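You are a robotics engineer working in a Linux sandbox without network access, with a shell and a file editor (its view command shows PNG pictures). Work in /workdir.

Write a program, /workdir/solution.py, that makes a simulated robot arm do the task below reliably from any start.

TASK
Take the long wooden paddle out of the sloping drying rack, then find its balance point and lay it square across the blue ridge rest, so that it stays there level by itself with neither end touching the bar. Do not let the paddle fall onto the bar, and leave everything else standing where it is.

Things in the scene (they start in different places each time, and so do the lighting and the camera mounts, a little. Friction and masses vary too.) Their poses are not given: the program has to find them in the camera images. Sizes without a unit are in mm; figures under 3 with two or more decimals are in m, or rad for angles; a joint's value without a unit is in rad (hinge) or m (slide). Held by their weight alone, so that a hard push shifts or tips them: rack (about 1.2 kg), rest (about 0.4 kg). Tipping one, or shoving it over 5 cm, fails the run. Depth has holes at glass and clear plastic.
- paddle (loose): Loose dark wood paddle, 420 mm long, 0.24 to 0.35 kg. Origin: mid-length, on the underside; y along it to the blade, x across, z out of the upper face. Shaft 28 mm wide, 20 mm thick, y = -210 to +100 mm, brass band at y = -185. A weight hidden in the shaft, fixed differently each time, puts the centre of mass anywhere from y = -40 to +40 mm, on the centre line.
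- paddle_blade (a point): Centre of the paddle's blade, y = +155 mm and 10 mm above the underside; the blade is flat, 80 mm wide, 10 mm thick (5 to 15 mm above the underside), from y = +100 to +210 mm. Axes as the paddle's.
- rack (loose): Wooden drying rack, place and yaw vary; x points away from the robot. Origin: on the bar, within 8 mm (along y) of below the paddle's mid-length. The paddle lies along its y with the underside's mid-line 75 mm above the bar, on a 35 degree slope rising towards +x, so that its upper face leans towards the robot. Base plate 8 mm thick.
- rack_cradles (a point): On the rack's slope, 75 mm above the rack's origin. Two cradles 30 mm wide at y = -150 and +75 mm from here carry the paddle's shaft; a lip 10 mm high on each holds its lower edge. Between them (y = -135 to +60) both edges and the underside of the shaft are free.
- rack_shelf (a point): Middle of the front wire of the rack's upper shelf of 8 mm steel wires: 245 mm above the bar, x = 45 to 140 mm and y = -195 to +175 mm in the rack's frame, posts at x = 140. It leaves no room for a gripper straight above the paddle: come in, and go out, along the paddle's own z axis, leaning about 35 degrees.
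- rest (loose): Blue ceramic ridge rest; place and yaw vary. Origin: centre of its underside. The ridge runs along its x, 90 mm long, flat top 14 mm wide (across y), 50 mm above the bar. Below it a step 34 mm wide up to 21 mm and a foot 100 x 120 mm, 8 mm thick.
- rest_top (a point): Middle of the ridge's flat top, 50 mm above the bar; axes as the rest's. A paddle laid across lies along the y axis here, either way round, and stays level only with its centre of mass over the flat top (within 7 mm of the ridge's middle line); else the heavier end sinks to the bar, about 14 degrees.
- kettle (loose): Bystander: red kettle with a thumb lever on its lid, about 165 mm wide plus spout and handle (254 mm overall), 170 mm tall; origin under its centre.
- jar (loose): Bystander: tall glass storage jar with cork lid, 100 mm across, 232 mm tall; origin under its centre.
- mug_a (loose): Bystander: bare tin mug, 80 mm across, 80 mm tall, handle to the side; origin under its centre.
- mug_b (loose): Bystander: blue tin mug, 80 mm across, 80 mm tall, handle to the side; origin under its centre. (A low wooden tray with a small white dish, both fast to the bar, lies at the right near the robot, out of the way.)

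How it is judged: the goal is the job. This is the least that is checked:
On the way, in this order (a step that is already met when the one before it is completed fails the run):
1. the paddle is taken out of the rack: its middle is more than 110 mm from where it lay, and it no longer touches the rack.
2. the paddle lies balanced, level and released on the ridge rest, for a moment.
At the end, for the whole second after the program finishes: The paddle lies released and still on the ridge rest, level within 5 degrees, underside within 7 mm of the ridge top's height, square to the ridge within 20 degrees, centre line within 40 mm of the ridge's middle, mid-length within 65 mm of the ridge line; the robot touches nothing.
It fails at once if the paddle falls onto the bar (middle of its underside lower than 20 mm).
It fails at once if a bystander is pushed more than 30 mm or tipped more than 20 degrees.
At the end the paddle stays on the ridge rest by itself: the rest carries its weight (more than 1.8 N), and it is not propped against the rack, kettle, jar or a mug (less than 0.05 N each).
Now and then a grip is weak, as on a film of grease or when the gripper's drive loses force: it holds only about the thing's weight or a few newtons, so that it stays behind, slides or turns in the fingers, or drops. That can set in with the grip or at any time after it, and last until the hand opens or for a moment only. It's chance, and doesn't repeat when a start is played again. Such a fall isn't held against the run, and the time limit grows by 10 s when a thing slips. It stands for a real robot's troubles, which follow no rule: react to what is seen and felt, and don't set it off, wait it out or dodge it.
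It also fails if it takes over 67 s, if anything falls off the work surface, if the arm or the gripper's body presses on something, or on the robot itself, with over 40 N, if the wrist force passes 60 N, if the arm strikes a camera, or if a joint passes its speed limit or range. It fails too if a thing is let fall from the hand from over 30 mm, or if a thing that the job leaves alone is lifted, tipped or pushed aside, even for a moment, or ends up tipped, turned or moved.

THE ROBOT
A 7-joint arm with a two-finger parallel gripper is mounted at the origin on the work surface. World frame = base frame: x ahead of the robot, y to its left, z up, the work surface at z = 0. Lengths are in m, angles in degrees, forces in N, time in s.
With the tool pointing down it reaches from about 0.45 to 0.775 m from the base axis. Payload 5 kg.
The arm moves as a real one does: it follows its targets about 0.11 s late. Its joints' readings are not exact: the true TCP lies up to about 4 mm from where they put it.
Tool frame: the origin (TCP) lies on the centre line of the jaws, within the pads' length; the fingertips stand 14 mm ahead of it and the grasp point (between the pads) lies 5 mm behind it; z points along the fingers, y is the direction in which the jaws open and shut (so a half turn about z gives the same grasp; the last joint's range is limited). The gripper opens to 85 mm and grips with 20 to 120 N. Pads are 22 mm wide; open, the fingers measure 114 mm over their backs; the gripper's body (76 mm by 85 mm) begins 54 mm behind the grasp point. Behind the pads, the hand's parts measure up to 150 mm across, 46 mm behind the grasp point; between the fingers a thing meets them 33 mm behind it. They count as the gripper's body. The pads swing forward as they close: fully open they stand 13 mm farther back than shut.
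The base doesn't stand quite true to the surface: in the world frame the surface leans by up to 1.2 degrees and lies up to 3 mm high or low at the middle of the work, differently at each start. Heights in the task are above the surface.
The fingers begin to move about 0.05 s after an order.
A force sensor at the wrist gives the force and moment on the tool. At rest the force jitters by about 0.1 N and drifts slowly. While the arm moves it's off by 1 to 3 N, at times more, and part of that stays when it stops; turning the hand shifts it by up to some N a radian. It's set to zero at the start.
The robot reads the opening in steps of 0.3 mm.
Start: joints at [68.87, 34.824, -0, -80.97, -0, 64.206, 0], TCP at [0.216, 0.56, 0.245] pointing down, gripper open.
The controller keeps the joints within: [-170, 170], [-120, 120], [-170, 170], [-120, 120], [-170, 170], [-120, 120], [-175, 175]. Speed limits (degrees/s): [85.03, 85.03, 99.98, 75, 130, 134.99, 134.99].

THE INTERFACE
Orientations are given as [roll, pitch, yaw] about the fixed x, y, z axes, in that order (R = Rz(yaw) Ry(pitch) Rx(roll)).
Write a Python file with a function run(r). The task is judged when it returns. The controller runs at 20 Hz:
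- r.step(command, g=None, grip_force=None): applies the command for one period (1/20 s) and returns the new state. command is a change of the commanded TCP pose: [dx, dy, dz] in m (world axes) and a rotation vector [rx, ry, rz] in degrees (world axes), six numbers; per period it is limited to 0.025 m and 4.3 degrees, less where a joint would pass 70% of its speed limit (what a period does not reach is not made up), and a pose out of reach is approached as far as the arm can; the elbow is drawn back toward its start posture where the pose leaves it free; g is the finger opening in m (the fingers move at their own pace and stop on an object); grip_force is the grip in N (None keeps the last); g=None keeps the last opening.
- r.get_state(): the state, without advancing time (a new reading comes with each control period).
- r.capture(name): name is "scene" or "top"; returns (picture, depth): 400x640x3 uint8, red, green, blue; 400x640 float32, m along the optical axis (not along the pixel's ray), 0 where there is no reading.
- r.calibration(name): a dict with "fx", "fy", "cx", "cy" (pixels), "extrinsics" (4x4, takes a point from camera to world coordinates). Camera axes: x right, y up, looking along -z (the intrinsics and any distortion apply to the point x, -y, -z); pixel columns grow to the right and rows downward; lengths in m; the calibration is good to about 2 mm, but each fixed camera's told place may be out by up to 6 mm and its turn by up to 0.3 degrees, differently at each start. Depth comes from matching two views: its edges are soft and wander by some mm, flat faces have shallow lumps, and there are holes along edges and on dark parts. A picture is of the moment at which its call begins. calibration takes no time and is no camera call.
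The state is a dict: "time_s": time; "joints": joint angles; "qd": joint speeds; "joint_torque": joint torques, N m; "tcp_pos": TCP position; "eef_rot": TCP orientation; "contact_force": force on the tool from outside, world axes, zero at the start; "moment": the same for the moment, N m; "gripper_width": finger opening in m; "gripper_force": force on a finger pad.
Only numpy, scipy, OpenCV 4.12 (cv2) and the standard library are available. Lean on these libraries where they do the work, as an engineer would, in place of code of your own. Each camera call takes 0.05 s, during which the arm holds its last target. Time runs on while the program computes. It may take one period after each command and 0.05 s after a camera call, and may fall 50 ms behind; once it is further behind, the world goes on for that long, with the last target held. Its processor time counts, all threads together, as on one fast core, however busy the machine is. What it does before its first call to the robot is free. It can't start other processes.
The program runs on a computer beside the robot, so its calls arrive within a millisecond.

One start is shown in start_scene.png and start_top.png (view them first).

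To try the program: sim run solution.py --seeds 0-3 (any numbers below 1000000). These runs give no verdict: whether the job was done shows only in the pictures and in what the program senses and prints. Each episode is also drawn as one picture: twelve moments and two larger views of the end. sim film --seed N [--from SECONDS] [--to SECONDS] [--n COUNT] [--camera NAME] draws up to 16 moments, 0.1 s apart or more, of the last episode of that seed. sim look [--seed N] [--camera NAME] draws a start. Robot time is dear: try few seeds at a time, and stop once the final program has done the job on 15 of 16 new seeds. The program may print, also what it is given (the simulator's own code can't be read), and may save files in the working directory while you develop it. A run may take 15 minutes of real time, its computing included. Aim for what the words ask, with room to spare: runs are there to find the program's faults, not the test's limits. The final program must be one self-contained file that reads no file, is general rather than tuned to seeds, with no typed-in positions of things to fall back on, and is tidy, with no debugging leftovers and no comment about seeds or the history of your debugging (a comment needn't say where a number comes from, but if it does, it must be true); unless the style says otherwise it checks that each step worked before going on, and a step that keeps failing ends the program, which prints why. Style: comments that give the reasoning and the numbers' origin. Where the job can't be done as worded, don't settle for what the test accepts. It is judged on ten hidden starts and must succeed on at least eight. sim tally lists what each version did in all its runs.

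View /workdir/start_scene.png

View /workdir/start_top.png

```bash
cd /workdir; ls -la; sim --help; sim run --help; sim look --help; sim film --help; nproc; python3 -c "import matplotlib; print(1)"
```

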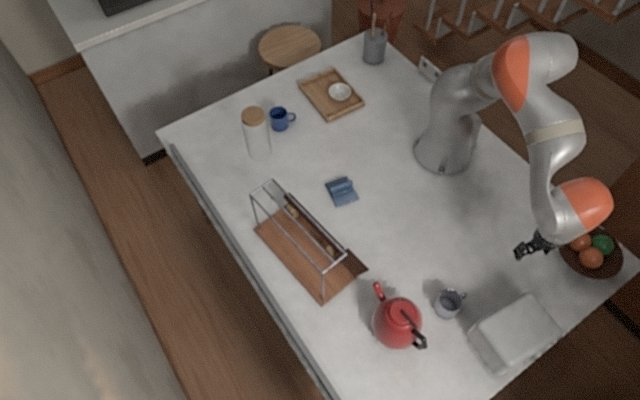

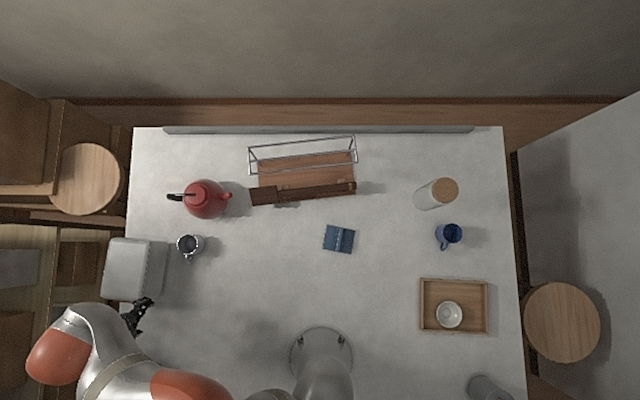

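```text
total 708
drwxr-xr-x  3 agent agent   4096 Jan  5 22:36 .
drwxr-xr-x 23 root  root    4096 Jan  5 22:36 ..
drwxr-xr-x  2 agent agent   4096 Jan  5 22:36 pics
-rw-r--r--  1 agent agent 362061 Jan  1  1970 start_scene.png
-rw-r--r--  1 agent agent 344725 Jan  1  1970 start_top.png
usage: sim [-h] {run,look,film,tally} ...

positional arguments:
  {run,look,film,tally}

options:
  -h, --help            show this help message and exit
usage: sim run [-h] [--seeds SEEDS] [--film] program

positional arguments:
  program

options:
  -h, --help     show this help message and exit
  --seeds SEEDS
  --film
usage: sim look [-h] [--seed SEED] [--camera CAMERA]

options:
  -h, --help       show this help message and exit
  --seed SEED
  --camera CAMERA
usage: sim film [-h] [--seed SEED] [--from START] [--to STOP] [--n N]
                [--camera CAMERA]

options:
  -h, --help       show this help message and exit
  --seed SEED
  --from START
  --to STOP
  --n N
  --camera CAMERA
4
Traceback (most recent call last):
  File "<string>", line 1, in <module>
    import matplotlib; print(1)
    ^^^^^^^^^^^^^^^^^
ModuleNotFoundError: No module named 'matplotlib'
```

```bash
cd /workdir; mkdir -p data; cat > cap.py <<'E'
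import numpy as np, pickle, time, os
def run(r):
    d={'s':r.get_state()}
    for n in ('scene','top'):
        d[n]=[r.capture(n) for _ in range(4)]
        d[n+'_c']=r.calibration(n)
    k=int(abs(np.array(d['top_c']['extrinsics'])[0,3])*1e6)
    pickle.dump(d,open(f'data/c{k}.pkl','wb'))
    print(k); print(d['s'],d['top_c'],d['scene_c'])
E
sim run cap.py --seeds 0-7; ls data pics
```

```text
seed 0: ran (1.7 s)
  peaks (forces smoothed over 0.04 s; joint_speed as a share of its limit): {'wrist_N': 0.03, 'joint_speed': 0.0}
  printed:
    423275
    {'time_s': 0.0, 'joints': array([ 6.88678139e+01,  3.48234235e+01,  3.30450352e-03, -8.09697181e+01,
           -5.62235029e-06,  6.42011908e+01,  3.25541039e-03]), 'qd': array([-0.05360399, -0.01566502, -0.04778415, -0.00673522,  0.01426695,
            0.06113533,  0.00200126]), 'joint_torque': array([-3.01893954e-01, -5.87186245e+01, -5.57656735e-01,  2.37361482e+01,
           -6.47723386e-01,  3.59170157e-02,  2.88193185e-02]), 'tcp_pos': array([0.21628873, 0.55967838, 0.24533532]), 'eef_rot': array([-1.79998118e+02, -5.66749593e-03,  6.88672734e+01]), 'contact_force': array([0., 0., 0.]), 'moment': array([-0.00136607, -0.00088362, -0.00205479]), 'gripper_force': 0.0, 'gripper_width': 0.08552599999999999} {'fx': 310.80949651336266, 'fy': 310.80949651336266, 'cx': 321.10345265146145, 'cy': 201.00456705124554, 'extrinsics': array([[-0.0073216 ,  0.9889268 , -0.14822342,  0.4232756 ],
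           [-0.99993063, -0.00860803, -0.00803938, -0.02899805],
           [-0.00922627,  0.14815427,  0.98892122,  1.28966704],
           [ 0.        ,  0.        ,  0.        ,  1.        ]])} {'fx': 456.9900440049224, 'fy': 456.9900440049224, 'cx': 319.3633116067956, 'cy': 196.86357604738362, 'extrinsics': array([[-0.82666819, -0.47792789,  0.29699265,  1.06694778],
           [ 0.56250896, -0.71529266,  0.41465658,  0.68748455],
           [ 0.01426072,  0.50984443,  0.86014841,  1.58115369],
           [ 0.        ,  0.        ,  0.        ,  1.        ]])}
seed 1: ran (1.7 s)
  peaks (forces smoothed over 0.04 s; joint_speed as a share of its limit): {'wrist_N': 0.03, 'joint_speed': 0.0}
  printed:
    427019
    {'time_s': 0.0, 'joints': array([ 6.88698919e+01,  3.48253334e+01,  3.85796175e-04, -8.09717920e+01,
            5.79848408e-04,  6.42067035e+01, -8.77542974e-04]), 'qd': array([-0.03987341,  0.00561011,  0.04772195,  0.05078701,  0.03121041,
            0.03513677,  0.01916453]), 'joint_torque': array([-9.27050740e-01, -5.80822000e+01, -8.30085119e-01,  2.40188835e+01,
           -6.52119952e-01,  1.82603634e-04,  2.83323189e-02]), 'tcp_pos': array([0.21627522, 0.55963223, 0.24530228]), 'eef_rot': array([-1.79999258e+02,  3.82881950e-03,  6.88708339e+01]), 'contact_force': array([0., 0., 0.]), 'moment': array([ 0.00202768, -0.00463924,  0.00137257]), 'gripper_force': 0.0, 'gripper_width': 0.08552599999999999} {'fx': 310.80949651336266, 'fy': 310.80949651336266, 'cx': 321.10345265146145, 'cy': 201.00456705124554, 'extrinsics': array([[-1.99996850e-02,  9.89820331e-01, -1.40910342e-01,
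             4.27019215e-01],
           [-9.99797015e-01, -2.01436279e-02,  4.04887946e-04,
            -2.63256114e-03],
           [-2.43767918e-03,  1.40889837e-01,  9.90022278e-01,
             1.31082748e+00],
           [ 0.00000000e+00,  0.00000000e+00,  0.00000000e+00,
             1.00000000e+00]])} {'fx': 456.9900440049224, 'fy': 456.9900440049224, 'cx': 319.3633116067956, 'cy': 196.86357604738362, 'extrinsics': array([[-0.81416754, -0.4873152 ,  0.31568197,  1.09448243],
           [ 0.58037168, -0.6992327 ,  0.41742347,  0.68530228],
           [ 0.01731836,  0.52306551,  0.85211651,  1.52332364],
           [ 0.        ,  0.        ,  0.        ,  1.        ]])}
seed 2: ran (1.7 s)
  peaks (forces smoothed over 0.04 s; joint_speed as a share of its limit): {'wrist_N': 0.03, 'joint_speed': 0.0}
  printed:
    412133
    {'time_s': 0.0, 'joints': array([ 6.88726959e+01,  3.48254087e+01,  1.73661222e-03, -8.09699097e+01,
           -1.68827869e-03,  6.42083834e+01,  5.19429652e-04]), 'qd': array([ 0.03826156,  0.01948234,  0.01849064, -0.04348142,  0.04354942,
           -0.01203085,  0.0004591 ]), 'joint_torque': array([-1.48468280e-01, -5.88520962e+01, -5.18914128e-01,  2.36779127e+01,
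           -6.31358666e-01,  4.90596886e-02, -4.99085174e-03]), 'tcp_pos': array([0.21624742, 0.55965002, 0.24531332]), 'eef_rot': array([1.79999472e+02, 3.70175762e-03, 6.88743367e+01]), 'contact_force': array([0., 0., 0.]), 'moment': array([ 0.00051066,  0.00266417, -0.00145101]), 'gripper_force': 0.0, 'gripper_width': 0.08552599999999999} {'fx': 310.80949651336266, 'fy': 310.80949651336266, 'cx': 321.10345265146145, 'cy': 201.00456705124554, 'extrinsics': array([[ 0.01439488,  0.9876125 , -0.1562509 ,  0.41213354],
           [-0.99980724,  0.01630346,  0.01094006, -0.0053317 ],
           [ 0.01335197,  0.1560633 ,  0.98765681,  1.31242081],
           [ 0.        ,  0.        ,  0.        ,  1.        ]])} {'fx': 456.9900440049224, 'fy': 456.9900440049224, 'cx': 319.3633116067956, 'cy': 196.86357604738362, 'extrinsics': array([[-0.81508945, -0.49978866,  0.29298547,  1.08019615],
           [ 0.57928743, -0.69662486,  0.4232492 ,  0.68952078],
           [-0.00743419,  0.51470875,  0.85733286,  1.56755398],
           [ 0.        ,  0.        ,  0.        ,  1.        ]])}
seed 3: ran (1.7 s)
  peaks (forces smoothed over 0.04 s; joint_speed as a share of its limit): {'wrist_N': 0.03, 'joint_speed': 0.0}
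  printed:
    403747
    {'time_s': 0.0, 'joints': array([ 6.88706754e+01,  3.48250330e+01, -3.48149442e-04, -8.09701515e+01,
            3.39249162e-03,  6.42055957e+01,  1.17511682e-03]), 'qd': array([ 0.00866329,  0.03031214, -0.02195429, -0.01672245, -0.00385882,
           -0.01611132, -0.00510138]), 'joint_torque': array([ 9.44481724e-01, -5.87724885e+01,  4.06897963e-03,  2.36708082e+01,
           -5.87115291e-01,  6.23394943e-02,  3.48489258e-02]), 'tcp_pos': array([0.21626942, 0.55965514, 0.24531574]), 'eef_rot': array([-1.79997144e+02,  7.80262273e-04,  6.88677382e+01]), 'contact_force': array([0., 0., 0.]), 'moment': array([-0.00134951, -0.00187606, -0.00286883]), 'gripper_force': 0.0, 'gripper_width': 0.08552599999999999} {'fx': 310.80949651336266, 'fy': 310.80949651336266, 'cx': 321.10345265146145, 'cy': 201.00456705124554, 'extrinsics': array([[ 0.02345338,  0.98954124, -0.14233088,  0.40374705],
           [-0.9996459 ,  0.02142247, -0.01578474, -0.01146245],
           [-0.01257057,  0.14265069,  0.98969327,  1.30867798],
           [ 0.        ,  0.        ,  0.        ,  1.        ]])} {'fx': 456.9900440049224, 'fy': 456.9900440049224, 'cx': 319.3633116067956, 'cy': 196.86357604738362, 'extrinsics': array([[-0.81873704, -0.50179257,  0.2790589 ,  1.05387257],
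           [ 0.57388863, -0.70000549,  0.42502254,  0.68675467],
           [-0.01793039,  0.50813043,  0.86109347,  1.56915517],
           [ 0.        ,  0.        ,  0.        ,  1.        ]])}
seed 4: ran (1.7 s)
  peaks (forces smoothed over 0.04 s; joint_speed as a share of its limit): {'wrist_N': 0.03, 'joint_speed': 0.0}
  printed:
    421827
    {'time_s': 0.0, 'joints': array([ 6.88703797e+01,  3.48254236e+01,  1.14421357e-03, -8.09684750e+01,
            1.01616624e-03,  6.42054608e+01, -3.34773212e-03]), 'qd': array([-0.00385729, -0.02000446, -0.02387523,  0.00569221,  0.00912821,
           -0.00392327,  0.00647401]), 'joint_torque': array([-6.04931195e-01, -5.81233280e+01, -7.23309013e-01,  2.39957158e+01,
           -6.73655178e-01,  3.01623665e-02, -1.26320808e-02]), 'tcp_pos': array([0.2162735 , 0.55966786, 0.24532218]), 'eef_rot': array([-1.79998432e+02, -6.40762519e-04,  6.88742245e+01]), 'contact_force': array([0., 0., 0.]), 'moment': array([ 0.00532861, -0.00382723,  0.00572232]), 'gripper_force': 0.0, 'gripper_width': 0.08552599999999999} {'fx': 310.80949651336266, 'fy': 310.80949651336266, 'cx': 321.10345265146145, 'cy': 201.00456705124554, 'extrinsics': array([[ 0.0117395 ,  0.98897276, -0.14763154,  0.42182733],
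           [-0.9998767 ,  0.01007039, -0.01204832, -0.01253364],
           [-0.01042876,  0.14775477,  0.98896904,  1.31657715],
           [ 0.        ,  0.        ,  0.        ,  1.        ]])} {'fx': 456.9900440049224, 'fy': 456.9900440049224, 'cx': 319.3633116067956, 'cy': 196.86357604738362, 'extrinsics': array([[-0.80587811, -0.49701229,  0.32177516,  1.10075995],
           [ 0.59206385, -0.68065351,  0.43147561,  0.72632756],
           [ 0.00456871,  0.53822819,  0.84278677,  1.55196145],
           [ 0.        ,  0.        ,  0.        ,  1.        ]])}
seed 5: ran (1.7 s)
  peaks (forces smoothed over 0.04 s; joint_speed as a share of its limit): {'wrist_N': 0.03, 'joint_speed': 0.0}
  printed:
    415757
    {'time_s': 0.0, 'joints': array([ 6.88708352e+01,  3.48232147e+01,  5.95721216e-04, -8.09733285e+01,
            1.41867433e-03,  6.42028332e+01, -3.97979887e-03]), 'qd': array([-0.02626537, -0.04873585,  0.02796129, -0.01097561,  0.01168252,
           -0.06516606, -0.0233595 ]), 'joint_torque': array([-4.05588166e-01, -5.89407709e+01, -6.20384018e-01,  2.36098252e+01,
           -6.63634793e-01,  4.61404012e-02,  4.16121643e-02]), 'tcp_pos': array([0.21626463, 0.55964833, 0.24531481]), 'eef_rot': array([-1.79998383e+02, -6.23681218e-04,  6.88746867e+01]), 'contact_force': array([0., 0., 0.]), 'moment': array([-0.00045033,  0.00120539,  0.00193225]), 'gripper_force': 0.0, 'gripper_width': 0.08552599999999999} {'fx': 310.80949651336266, 'fy': 310.80949651336266, 'cx': 321.10345265146145, 'cy': 201.00456705124554, 'extrinsics': array([[-1.60985469e-02,  9.89472341e-01, -1.43823933e-01,
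             4.15757554e-01],
           [-9.99870360e-01, -1.59764773e-02,  2.00368275e-03,
            -1.45470444e-02],
           [-3.15211144e-04,  1.43837544e-01,  9.89601264e-01,
             1.29847494e+00],
           [ 0.00000000e+00,  0.00000000e+00,  0.00000000e+00,
             1.00000000e+00]])} {'fx': 456.9900440049224, 'fy': 456.9900440049224, 'cx': 319.3633116067956, 'cy': 196.86357604738362, 'extrinsics': array([[-0.84333119, -0.45261069,  0.28971721,  1.0733013 ],
           [ 0.53689648, -0.73281971,  0.41799215,  0.66598896],
           [ 0.02312276,  0.50805397,  0.86101481,  1.56743665],
           [ 0.        ,  0.        ,  0.        ,  1.        ]])}
seed 6: ran (1.7 s)
  peaks (forces smoothed over 0.04 s; joint_speed as a share of its limit): {'wrist_N': 0.02, 'joint_speed': 0.0}
  printed:
    461029
    {'time_s': 0.0, 'joints': array([ 6.88676128e+01,  3.48228691e+01,  5.28660700e-04, -8.09710407e+01,
           -2.38158186e-03,  6.42080086e+01, -3.77775155e-04]), 'qd': array([ 0.01211867, -0.02584962, -0.02459817,  0.01735297,  0.01846519,
            0.008788  ,  0.00557349]), 'joint_torque': array([-8.61989061e-01, -5.82635133e+01, -8.32461937e-01,  2.39154118e+01,
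           -7.03131741e-01,  2.04639557e-02,  6.54374723e-03]), 'tcp_pos': array([0.21631018, 0.5596235 , 0.24533281]), 'eef_rot': array([1.79998158e+02, 1.91835398e-03, 6.88694608e+01]), 'contact_force': array([0., 0., 0.]), 'moment': array([0.00234429, 0.00085311, 0.0010873 ]), 'gripper_force': 0.0, 'gripper_width': 0.08552599999999999} {'fx': 310.80949651336266, 'fy': 310.80949651336266, 'cx': 321.10345265146145, 'cy': 201.00456705124554, 'extrinsics': array([[ 1.26819879e-02,  9.92882777e-01, -1.18418576e-01,
             4.61029372e-01],
           [-9.99919485e-01,  1.25409269e-02, -1.93632261e-03,
            -2.27591312e-02],
           [-4.37462672e-04,  1.18433598e-01,  9.92961878e-01,
             1.30588036e+00],
           [ 0.00000000e+00,  0.00000000e+00,  0.00000000e+00,
             1.00000000e+00]])} {'fx': 456.9900440049224, 'fy': 456.9900440049224, 'cx': 319.3633116067956, 'cy': 196.86357604738362, 'extrinsics': array([[-0.82114227, -0.48227194,  0.30518707,  1.09032149],
           [ 0.57055836, -0.70654451,  0.41863829,  0.69380931],
           [ 0.01373075,  0.51788863,  0.85533785,  1.56117364],
           [ 0.        ,  0.        ,  0.        ,  1.        ]])}
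seed 7: ran (1.7 s)
  peaks (forces smoothed over 0.04 s; joint_speed as a share of its limit): {'wrist_N': 0.03, 'joint_speed': 0.0}
  printed:
    390015
    {'time_s': 0.0, 'joints': array([ 6.88683738e+01,  3.48254953e+01,  8.19911098e-05, -8.09741338e+01,
            1.03734906e-03,  6.42035235e+01, -4.83905037e-04]), 'qd': array([ 0.00216249,  0.00732294,  0.03667809, -0.02495109,  0.0150117 ,
            0.00153833, -0.0203191 ]), 'joint_torque': array([ 1.85473666e-01, -5.90200411e+01, -4.12764567e-01,  2.36497861e+01,
           -6.35773579e-01,  2.53025412e-02,  3.11449629e-02]), 'tcp_pos': array([0.21628972, 0.55962313, 0.24528586]), 'eef_rot': array([-1.79999019e+02,  3.15255543e-03,  6.88684736e+01]), 'contact_force': array([0., 0., 0.]), 'moment': array([-0.00286161,  0.00191638,  0.00519159]), 'gripper_force': 0.0, 'gripper_width': 0.08552599999999999} {'fx': 310.80949651336266, 'fy': 310.80949651336266, 'cx': 321.10345265146145, 'cy': 201.00456705124554, 'extrinsics': array([[ 0.02976847,  0.98495762, -0.17021259,  0.39001576],
           [-0.99915983,  0.02452315, -0.03283657, -0.03447737],
           [-0.02816848,  0.17104708,  0.98486011,  1.29154372],
           [ 0.        ,  0.        ,  0.        ,  1.        ]])} {'fx': 456.9900440049224, 'fy': 456.9900440049224, 'cx': 319.3633116067956, 'cy': 196.86357604738362, 'extrinsics': array([[-0.81784599, -0.49968534,  0.28538132,  1.04620345],
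           [ 0.57535675, -0.70179233,  0.42006206,  0.66284534],
           [-0.00962043,  0.50774214,  0.86145538,  1.54865177],
           [ 0.        ,  0.        ,  0.        ,  1.        ]])}
8 run
data:
c390015.pkl
c403747.pkl
c412133.pkl
c415757.pkl
c421827.pkl
c423275.pkl
c427019.pkl
c461029.pkl

pics:
```

```bash
cd /workdir; i=0; for k in 423275 427019 412133 403747 421827 415757 461029 390015; do mv data/c$k.pkl data/s$i.pkl; i=$((i+1)); done
cat > v1.py <<'E'
import pickle,numpy as np,cv2
def cloud(d,c):
    v,u=np.mgrid[:400,:640]
    p=np.stack([(u-c['cx'])/c['fx']*d,-(v-c['cy'])/c['fy']*d,-d],-1)
    E=c['extrinsics'];return p@E[:3,:3].T+E[:3,3]
T=[]
for s in range(8):
    D=pickle.load(open(f'data/s{s}.pkl','rb'))
    T.append(cv2.resize(D['top'][0][0][100:340,130:520,::-1],None,fx=1.3,fy=1.3))
cv2.imwrite('pics/all.png',np.vstack([np.hstack(T[i:i+2]) for i in range(0,8,2)]))
for s in (0,1):
  D=pickle.load(open(f'data/s{s}.pkl','rb'));rows=[]
  for n,(x,y) in (('top',(225,120)),('scene',(230,160))):
    im=np.mean([a[0] for a in D[n]],0).astype(np.uint8)[:,:,::-1]
    row=[im]
    for k in (0,1):
        d=D[n][k][1];z=cloud(d,D[n+'_c'])[...,2]
        h=cv2.applyColorMap(np.clip((z+.02)/.14*255,0,255).astype(np.uint8),cv2.COLORMAP_TURBO);h[d==0]=0
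        row.append(h)
    rows.append(np.hstack([cv2.resize(a[y:y+150,x:x+165],None,fx=4,fy=4,interpolation=cv2.INTER_NEAREST) for a in row]))
  cv2.imwrite(f'pics/z{s}.png',np.vstack(rows))
E
python3 v1.py
```

View /workdir/pics/all.png

View /workdir/pics/z0.png

View /workdir/pics/z1.png

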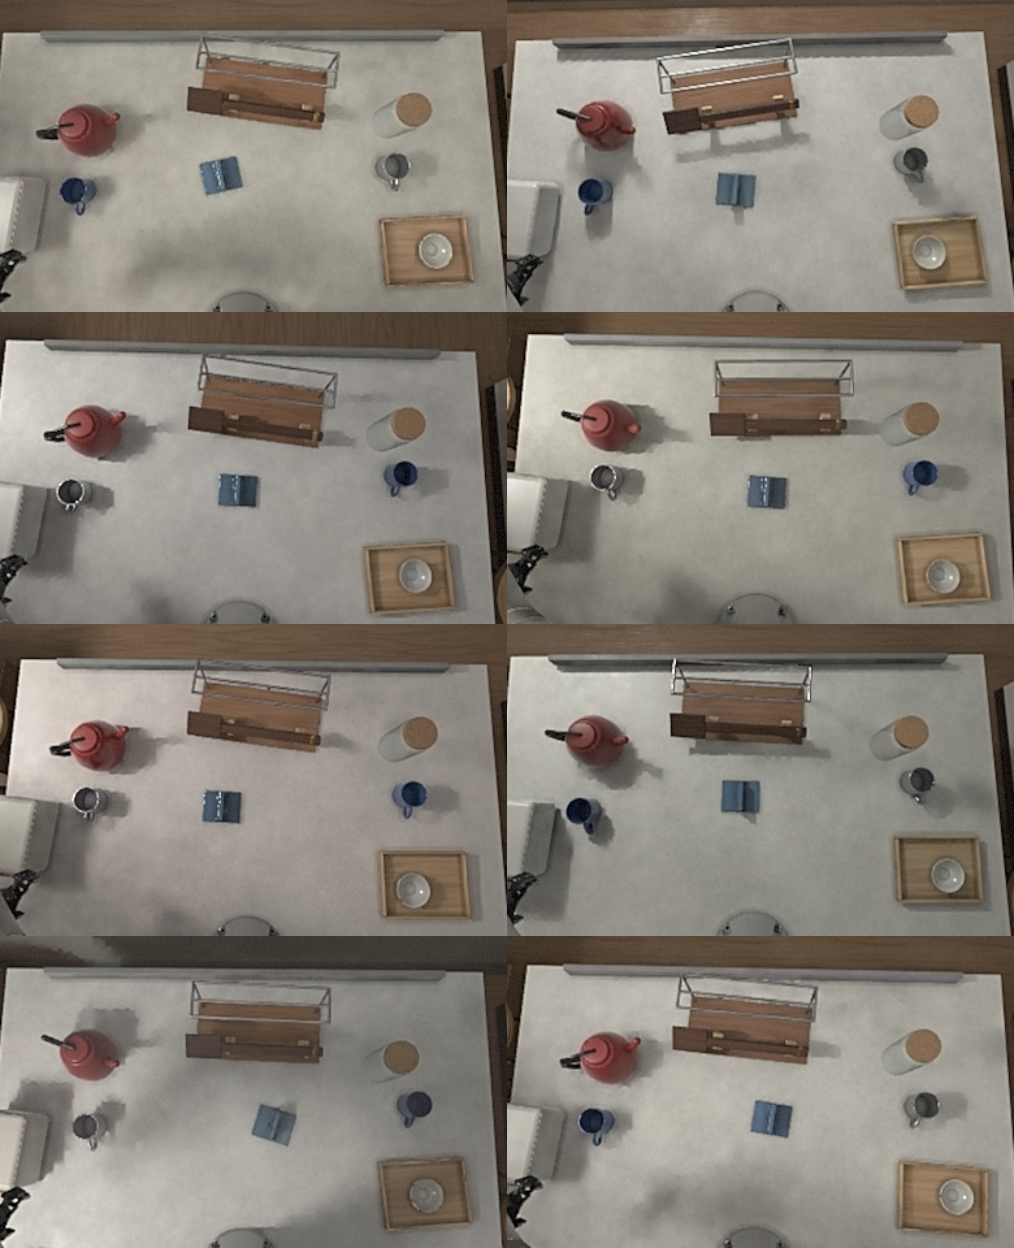

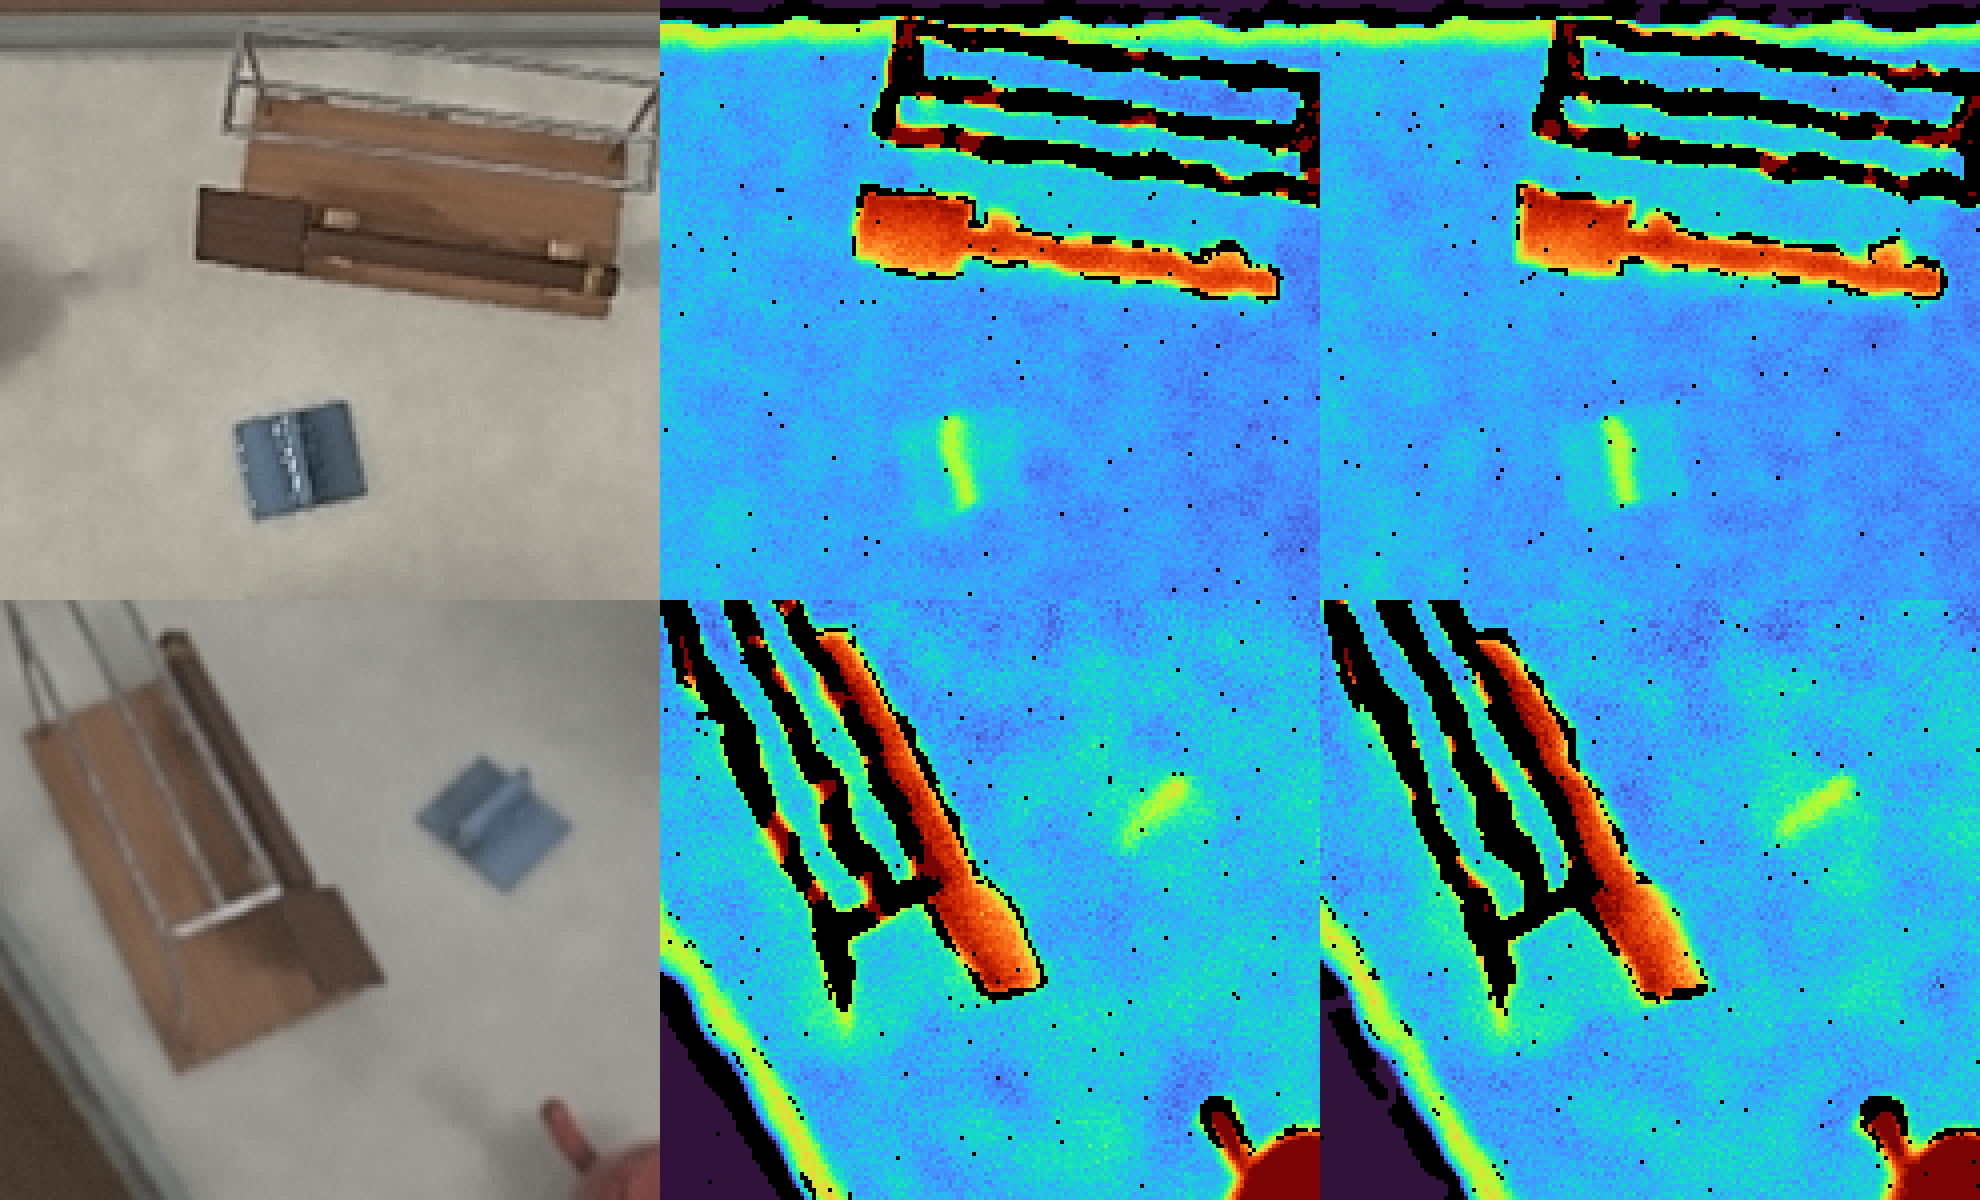

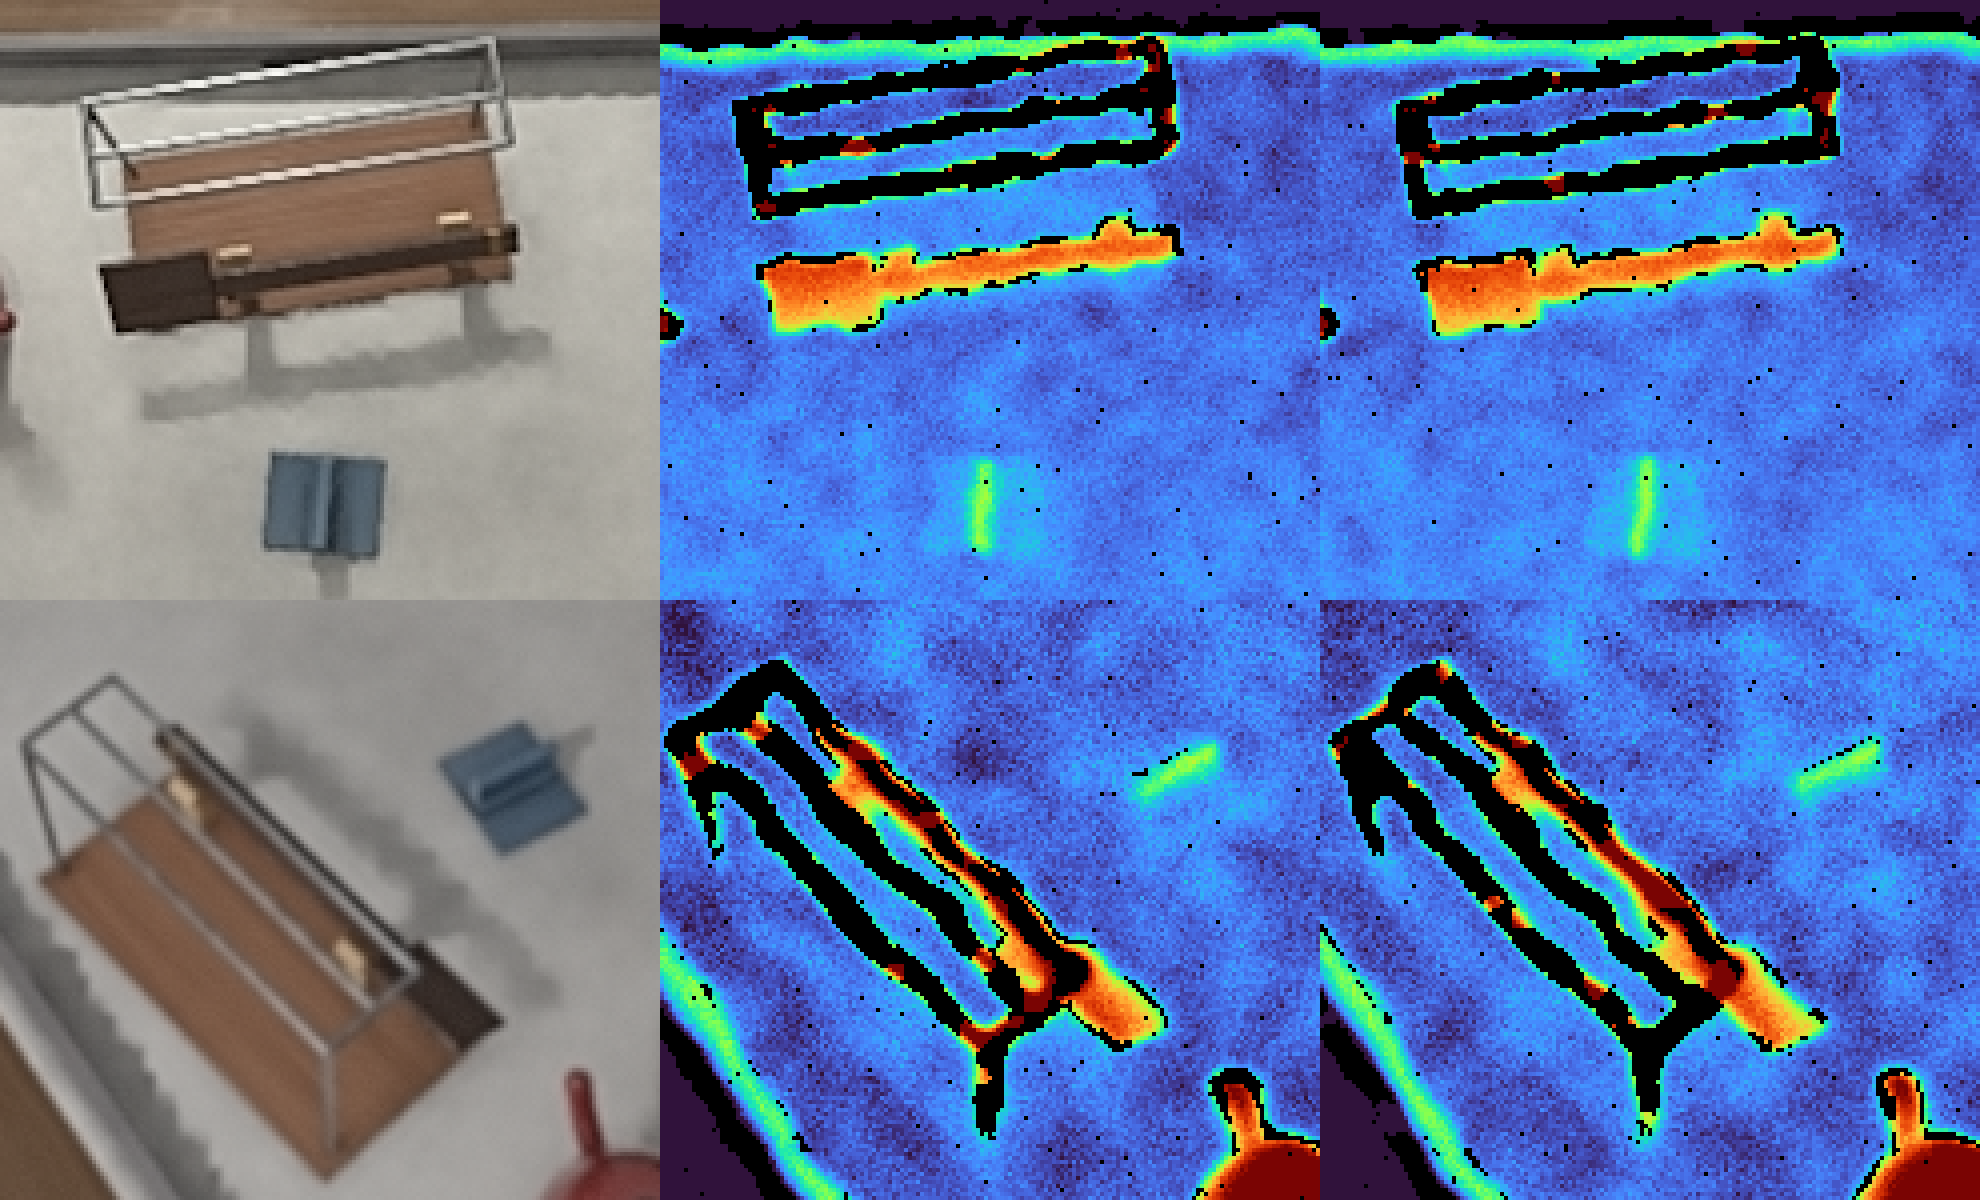

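```bash
cd /workdir; cat > vis.py <<'E'
import cv2
import numpy as np
from scipy.ndimage import map_coordinates
from scipy.optimize import least_squares
from scipy.spatial.transform import Rotation

cv2.setNumThreads(1)

# Shapes from the task sheet, as boxes (x0, x1, y0, y1, z0, z1) in each thing's own frame.
SHAFT = (-0.014, 0.014, -0.210, 0.100, 0.0, 0.020)
BLADE = (-0.040, 0.040, 0.100, 0.210, 0.005, 0.015)
FOOT = (-0.050, 0.050, -0.060, 0.060, 0.0, 0.008)
RIDGE = (-0.045, 0.045, -0.007, 0.007, 0.0, 0.050)
THICKNESS = SHAFT[5]
RIDGE_HEIGHT = RIDGE[5]
UP = np.array([0.0, 0.0, 1.0])


class StepFailed(Exception):
    """A step did not have the effect that it should have had."""


class Pose:
    """A rigid frame: origin p, and its axes as the columns of R."""

    def __init__(self, p, R):
        self.p, self.R = np.array(p, float), np.array(R, float)

    def to_world(self, points):
        return np.asarray(points) @ self.R.T + self.p

    def to_local(self, points):
        return (np.asarray(points) - self.p) @ self.R

    def shifted(self, offset):
        return Pose(self.p + offset, self.R)

    def turned(self, rotvec):
        return Pose(self.p, Rotation.from_rotvec(rotvec).as_matrix() @ self.R)


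def unit(v):
    return v / np.linalg.norm(v)


def axes(y, z):
    """The rotation with this y axis whose z axis is nearest to z."""
    y = unit(y)
    x = unit(np.cross(y, z))
    return np.column_stack([x, y, np.cross(x, y)])


# ---------------------------------------------------------------- seeing

def over(points, box, margin=0.0):
    """Which points lie over the box's footprint, grown by the margin."""
    x, y = points[..., 0], points[..., 1]
    return ((x > box[0] - margin) & (x < box[1] + margin)
            & (y > box[2] - margin) & (y < box[3] + margin))


class View:
    """What the top camera sees, averaged over some frames since the depth's edges wander."""

    CELL = 0.005                                    # plan view: a little over one pixel
    AREA = (0.15, 1.0, -0.6, 0.6)                   # the bar in front of the robot

    def __init__(self, r, name="top", frames=5):
        self.cal = r.calibration(name)
        extrinsics = np.asarray(self.cal["extrinsics"])
        self.camera = Pose(extrinsics[:3, 3], extrinsics[:3, :3])
        pictures, depths = zip(*(r.capture(name) for _ in range(frames)))
        readings = np.count_nonzero(depths, axis=0)
        depth = np.sum(depths, axis=0) / np.maximum(readings, 1)
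        v, u = np.indices(depth.shape)
        rays = np.dstack([(u - self.cal["cx"]) / self.cal["fx"],
                          (self.cal["cy"] - v) / self.cal["fy"], -np.ones(depth.shape)])
        self.points = self.camera.to_world(rays * depth[..., None])
        self.valid = (readings > 0) & over(self.points, self.AREA)

        # The bar is the plane near z = 0; a narrowing band sheds the things standing on it.
        sample = self.points[self.valid][::7]
        design = np.column_stack([sample[:, :2], np.ones(len(sample))])
        self.plane = np.zeros(3)
        for band in (0.03, 0.012, 0.006):
            near = abs(sample[:, 2] - design @ self.plane) < band
            self.plane = np.linalg.lstsq(design[near], sample[near, 2], rcond=None)[0]
        self.normal = unit(np.append(-self.plane[:2], 1.0))
        self.heights = self.height(self.points)

        # Colours are taken relative to the pale bar, which cancels the lighting.
        picture = np.mean(pictures, axis=0, dtype=np.float32)
        self.colour = picture / np.median(picture[self.valid & (abs(self.heights) < 0.005)], axis=0)
        self.log_grey = np.log(self.colour.mean(axis=2) + 0.3)

    def height(self, points):
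        return points[..., 2] - points[..., :2] @ self.plane[:2] - self.plane[2]

    def project(self, points):
        x, y, z = self.camera.to_local(points).T
        return np.column_stack([self.cal["cx"] - self.cal["fx"] * x / z,
                                self.cal["cy"] + self.cal["fy"] * y / z])

    def search(self, layers, yaws):
        """Match footprints in plan view; layers are (pixel mask, boxes it should fill).

        Returns the best score (1: all filled and the surroundings empty) and its pose on the bar.
        """
        edges = [np.arange(lo, hi, self.CELL) for lo, hi in (self.AREA[:2], self.AREA[2:])]
        plans = [np.float32(np.histogram2d(*self.points[mask & self.valid][:, :2].T, edges)[0] > 0)
                 for mask, _ in layers]
        half = int((max(np.abs(boxes).max() for _, boxes in layers) + 0.04) / self.CELL)
        grid = (np.dstack(np.indices((2 * half + 1,) * 2)) - half) * self.CELL
        kernels = []
        for _, boxes in layers:
            body, rim, around = (np.any([over(grid, b, m) for b in boxes], axis=0)
                                 for m in (0.001, 0.008, 0.025))
            around &= ~rim
            kernels.append(np.float32(body / body.sum() - around / around.sum()))
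        best = (-np.inf,)
        for yaw in yaws:
            turn = cv2.getRotationMatrix2D((half, half), float(yaw), 1.0)
            score = sum(cv2.filter2D(plan, -1, cv2.warpAffine(k, turn, k.shape),
                                     borderType=cv2.BORDER_CONSTANT)
                        for plan, k in zip(plans, kernels)) / len(layers)
            _, peak, _, (j, i) = cv2.minMaxLoc(score)
            best = max(best, (peak, i, j, np.radians(yaw)))
        peak, i, j, yaw = best
        p = np.array([edges[0][i] + self.CELL / 2, edges[1][j] + self.CELL / 2, 0.0])
        y = np.cross(self.normal, [np.cos(yaw), np.sin(yaw), 0.0])
        return peak, Pose(p - self.height(p) * UP, axes(y, self.normal))

    def outline(self, pose, boxes, reach):
        """Pair points on a dark thing's silhouette with the picture's edges within reach (pixels).

        Returns the model points, their outward directions in the picture and the edge pixels.
        """
        spots, outward = [], []
        for box in boxes:
            x0, x1, y0, y1, z0, z1 = box
            corners = np.array([(x0, y0), (x1, y0), (x1, y1), (x0, y1), (x0, y0)])
            for a, b in zip(corners, corners[1:]):
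                along, length = unit(b - a), np.linalg.norm(b - a)
                for s in np.linspace(0.008, length - 0.008, int(length / 0.006)):
                    q = a + s * along
                    if not any(over(q, other, 0.008) for other in boxes if other is not box):
                        spots.append([(*q, z0), (*q, z1)])
                        outward.append((along[1], -along[0], 0.0))
        low, high = np.swapaxes(spots, 0, 1)
        at_low, at_high = self.project(pose.to_world(low)), self.project(pose.to_world(high))
        out = self.project(pose.to_world(high + 0.001 * np.array(outward))) - at_high
        out /= np.linalg.norm(out, axis=1, keepdims=True)
        side_shows = (np.sum((at_low - at_high) * out, axis=1) > 0)[:, None]
        model, start = np.where(side_shows, low, high), np.where(side_shows, at_low, at_high)
        steps = np.arange(-reach, reach + 0.01, 0.1)
        scan = start[:, None] + steps[:, None] * out[:, None]
        outer, inner = (map_coordinates(self.log_grey, (scan + s * out[:, None]).T[::-1], order=1).T
                        for s in (0.8, -0.8))
        rise = outer - inner
        clear = rise.max(axis=1) > 0.08
        found = scan[np.arange(len(scan)), rise.argmax(axis=1)]
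        return model[clear], out[clear], found[clear]

    def refine(self, pose, boxes, on_bar):
        """Fit a pose to the picture's edges and, unless it stands on the bar, to the depth."""
        free = [0, 1, 5] if on_bar else list(range(6))

        def moved(values):
            twist = np.zeros(6)
            twist[free] = values
            return pose.shifted(pose.R @ twist[:3]).turned(pose.R @ twist[3:])

        def misfit(values):
            trial = moved(values)
            edge = np.sum((self.project(trial.to_world(model)) - found) * out, axis=1)
            face = [trial.to_local(points)[:, 2] - top for points, top in faces]
            return np.concatenate([edge / 0.4] + [f / 0.003 for f in face])

        cloud = self.points[self.valid]
        for reach in (3.0, 2.0, 1.5):
            model, out, found = self.outline(pose, boxes, reach)
            if len(model) < 20:
                raise StepFailed("an outline is too faint in the picture")
            local = pose.to_local(cloud)
            # Depth is soft at the edges, so only the inner part of each upper face counts.
            faces = [] if on_bar else [
                (cloud[over(local, b, -0.008) & (abs(local[:, 2] - b[5]) < 0.015)], b[5])
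                for b in boxes]
            pose = moved(least_squares(misfit, np.zeros(len(free)), loss="soft_l1",
                                       x_scale=0.01, max_nfev=20).x)
        return pose

    def find_rest(self):
        red, _, blue = np.moveaxis(self.colour, 2, 0)
        mask = (blue > 1.2 * red) & (self.heights < 0.065)     # the blue mug is taller
        score, pose = self.search([(mask, [FOOT]), (mask & (self.heights > 0.028), [RIDGE])],
                                  range(-90, 90, 6))
        self.score = score
        if score < 0.4:
            raise StepFailed("the rest is not to be seen")
        return self.refine(pose, [FOOT], on_bar=True)

    def find_paddle(self):
        red, green, blue = np.moveaxis(self.colour, 2, 0)
        # Dark brown, less red than the kettle, above the rack's plate and below its shelf.
        mask = ((green < 0.5) & (red > 1.1 * blue) & (red < 1.9 * green)
                & (self.heights > 0.010) & (self.heights < 0.17))
        score, flat = self.search([(mask, [SHAFT, BLADE])], range(0, 360, 4))
        self.score = score
        if score < 0.4:
            raise StepFailed("the paddle is not to be seen")
        # The slope of the upper faces gives the first guess of height, pitch and roll.
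        local = flat.to_local(self.points[mask & self.valid])
        local = np.vstack([local[over(local, b, -0.006)] - b[5] * UP for b in (SHAFT, BLADE)])
        a, b, c = least_squares(lambda k: local[:, :2] @ k[:2] + k[2] - local[:, 2],
                                [0.0, 0.0, np.median(local[:, 2])], loss="soft_l1", f_scale=0.003).x
        R = flat.R @ axes(np.array([0.0, 1.0, b]), [-a, -b, 1.0])
        guess = Pose(flat.to_world([0.0, 0.0, c + THICKNESS]) - THICKNESS * R[:, 2], R)
        return self.refine(guess, [SHAFT, BLADE], on_bar=False)
E
cat > tv.py <<'E'
import pickle,time,sys
from vis import *
class F:
    def __init__(s,D): s.D=D;s.i=0
    def calibration(s,n): return s.D[n+'_c']
    def capture(s,n): s.i+=1;return s.D[n][s.i%4]
np.set_printoptions(precision=1,suppress=True,linewidth=200)
def draw(v,items,K=5):
    im=cv2.resize(np.clip(v.colour[...,::-1]*200,0,255).astype(np.uint8),None,fx=K,fy=K,interpolation=cv2.INTER_CUBIC)
    for P,bs in items:
        for b in bs:
            q=v.project(P.to_world([(b[0],b[2],b[5]),(b[1],b[2],b[5]),(b[1],b[3],b[5]),(b[0],b[3],b[5])]))
            cv2.polylines(im,[np.int32((q+.5)*K)],True,(0,255,0))
    return im
if __name__=='__main__':
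  T=[]
  for s in range(8):
    r=F(pickle.load(open(f'data/s{s}.pkl','rb')));t=time.time()
    v=View(r,frames=4);R=v.find_rest();a=v.score;P=v.find_paddle();t=time.time()-t
    e=lambda P:Rotation.from_matrix(P.R).as_euler('xyz',degrees=True)
    print(s,'%.2f %.2f %.2f'%(t,a,v.score),R.p*1e3,e(R),P.p*1e3,e(P),round(v.height(P.p)*1e3,1))
    w=View(r,'scene',4);R2=w.find_rest();print('     scene',(R2.p-R.p)*1e3,e(R2)-e(R))
    T.append(draw(v,[(R,[FOOT,RIDGE]),(P,[SHAFT,BLADE])])[150*5:275*5,240*5:400*5])
  cv2.imwrite('pics/fit.png',cv2.resize(np.vstack([np.hstack(T[:4]),np.hstack(T[4:])]),None,fx=.62,fy=.62,interpolation=cv2.INTER_AREA))
E
python3 tv.py
```

View /workdir/pics/fit.png

```text
0 0.45 0.87 0.66 [476.9  70.    9.9] [ 0.7 -0.1 12.1] [680.6 -42.1  81.4] [  0.9 -29.7  -8.9] 72.9
     scene [-11.4   6.3   5.3] [0.1 0.3 0.1]
1 0.44 0.86 0.74 [426.2  65.    2.3] [ 0.1  1.  -5.7] [667.   68.7  71.2] [  0.4 -31.9   8.1] 73.2
     scene [ 8.7 -4.9 -2.7] [-0.2 -0.3 -0.2]
2 0.44 0.89 0.69 [466.   13.5   6.8] [ 0.8 -0.3 -3. ] [664.2 -40.8  81. ] [  1.3 -36.   -7.7] 73.7
     scene [ -9.3   7.8 -18.1] [ 0.2  0.1 -0.1]
3 0.42 0.85 0.74 [435.9 -29.3  -9.6] [ 0.2 -1.2 -2.8] [649.2 -58.8  68.9] [  0.6 -39.9   0.9] 74.1
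     scene [3.6 7.1 8.5] [ 0.1 -0.1 -1. ]
4 0.43 0.83 0.78 [450.8  87.9   2.9] [-0.3  0.7 -2.8] [687.9 -12.8  73.2] [ -0.3 -33.6  -7.2] 73.0
     scene [1.4 4.3 9.9] [-0.   0.  -0.3]
5 0.42 0.86 0.76 [473.9  33.4  -3.4] [ 1.   0.1 -2.4] [683.3  34.8  71.9] [  1.3 -30.2  -4.7] 75.4
     scene [-1.5 -5.7 -0.5] [-0.2  0.1 -0.9]
6 0.43 0.79 0.65 [ 434.5 -102.3    4.8] [ -0.3   0.7 -16.6] [671.3 -36.5  76.6] [  0.9 -35.9  -2.6] 75.1
     scene [ 7.7  2.5 -2.9] [ 0.2 -0.1 -0.8]
7 0.44 0.85 0.68 [450.1 -45.3   4.4] [ 0.9 -0.6 -8.2] [673.4  52.7  82.7] [  1.4 -36.2  -5.3] 73.9
     scene [-7.   6.4 -6.6] [-0.   0.4 -1.5]
```

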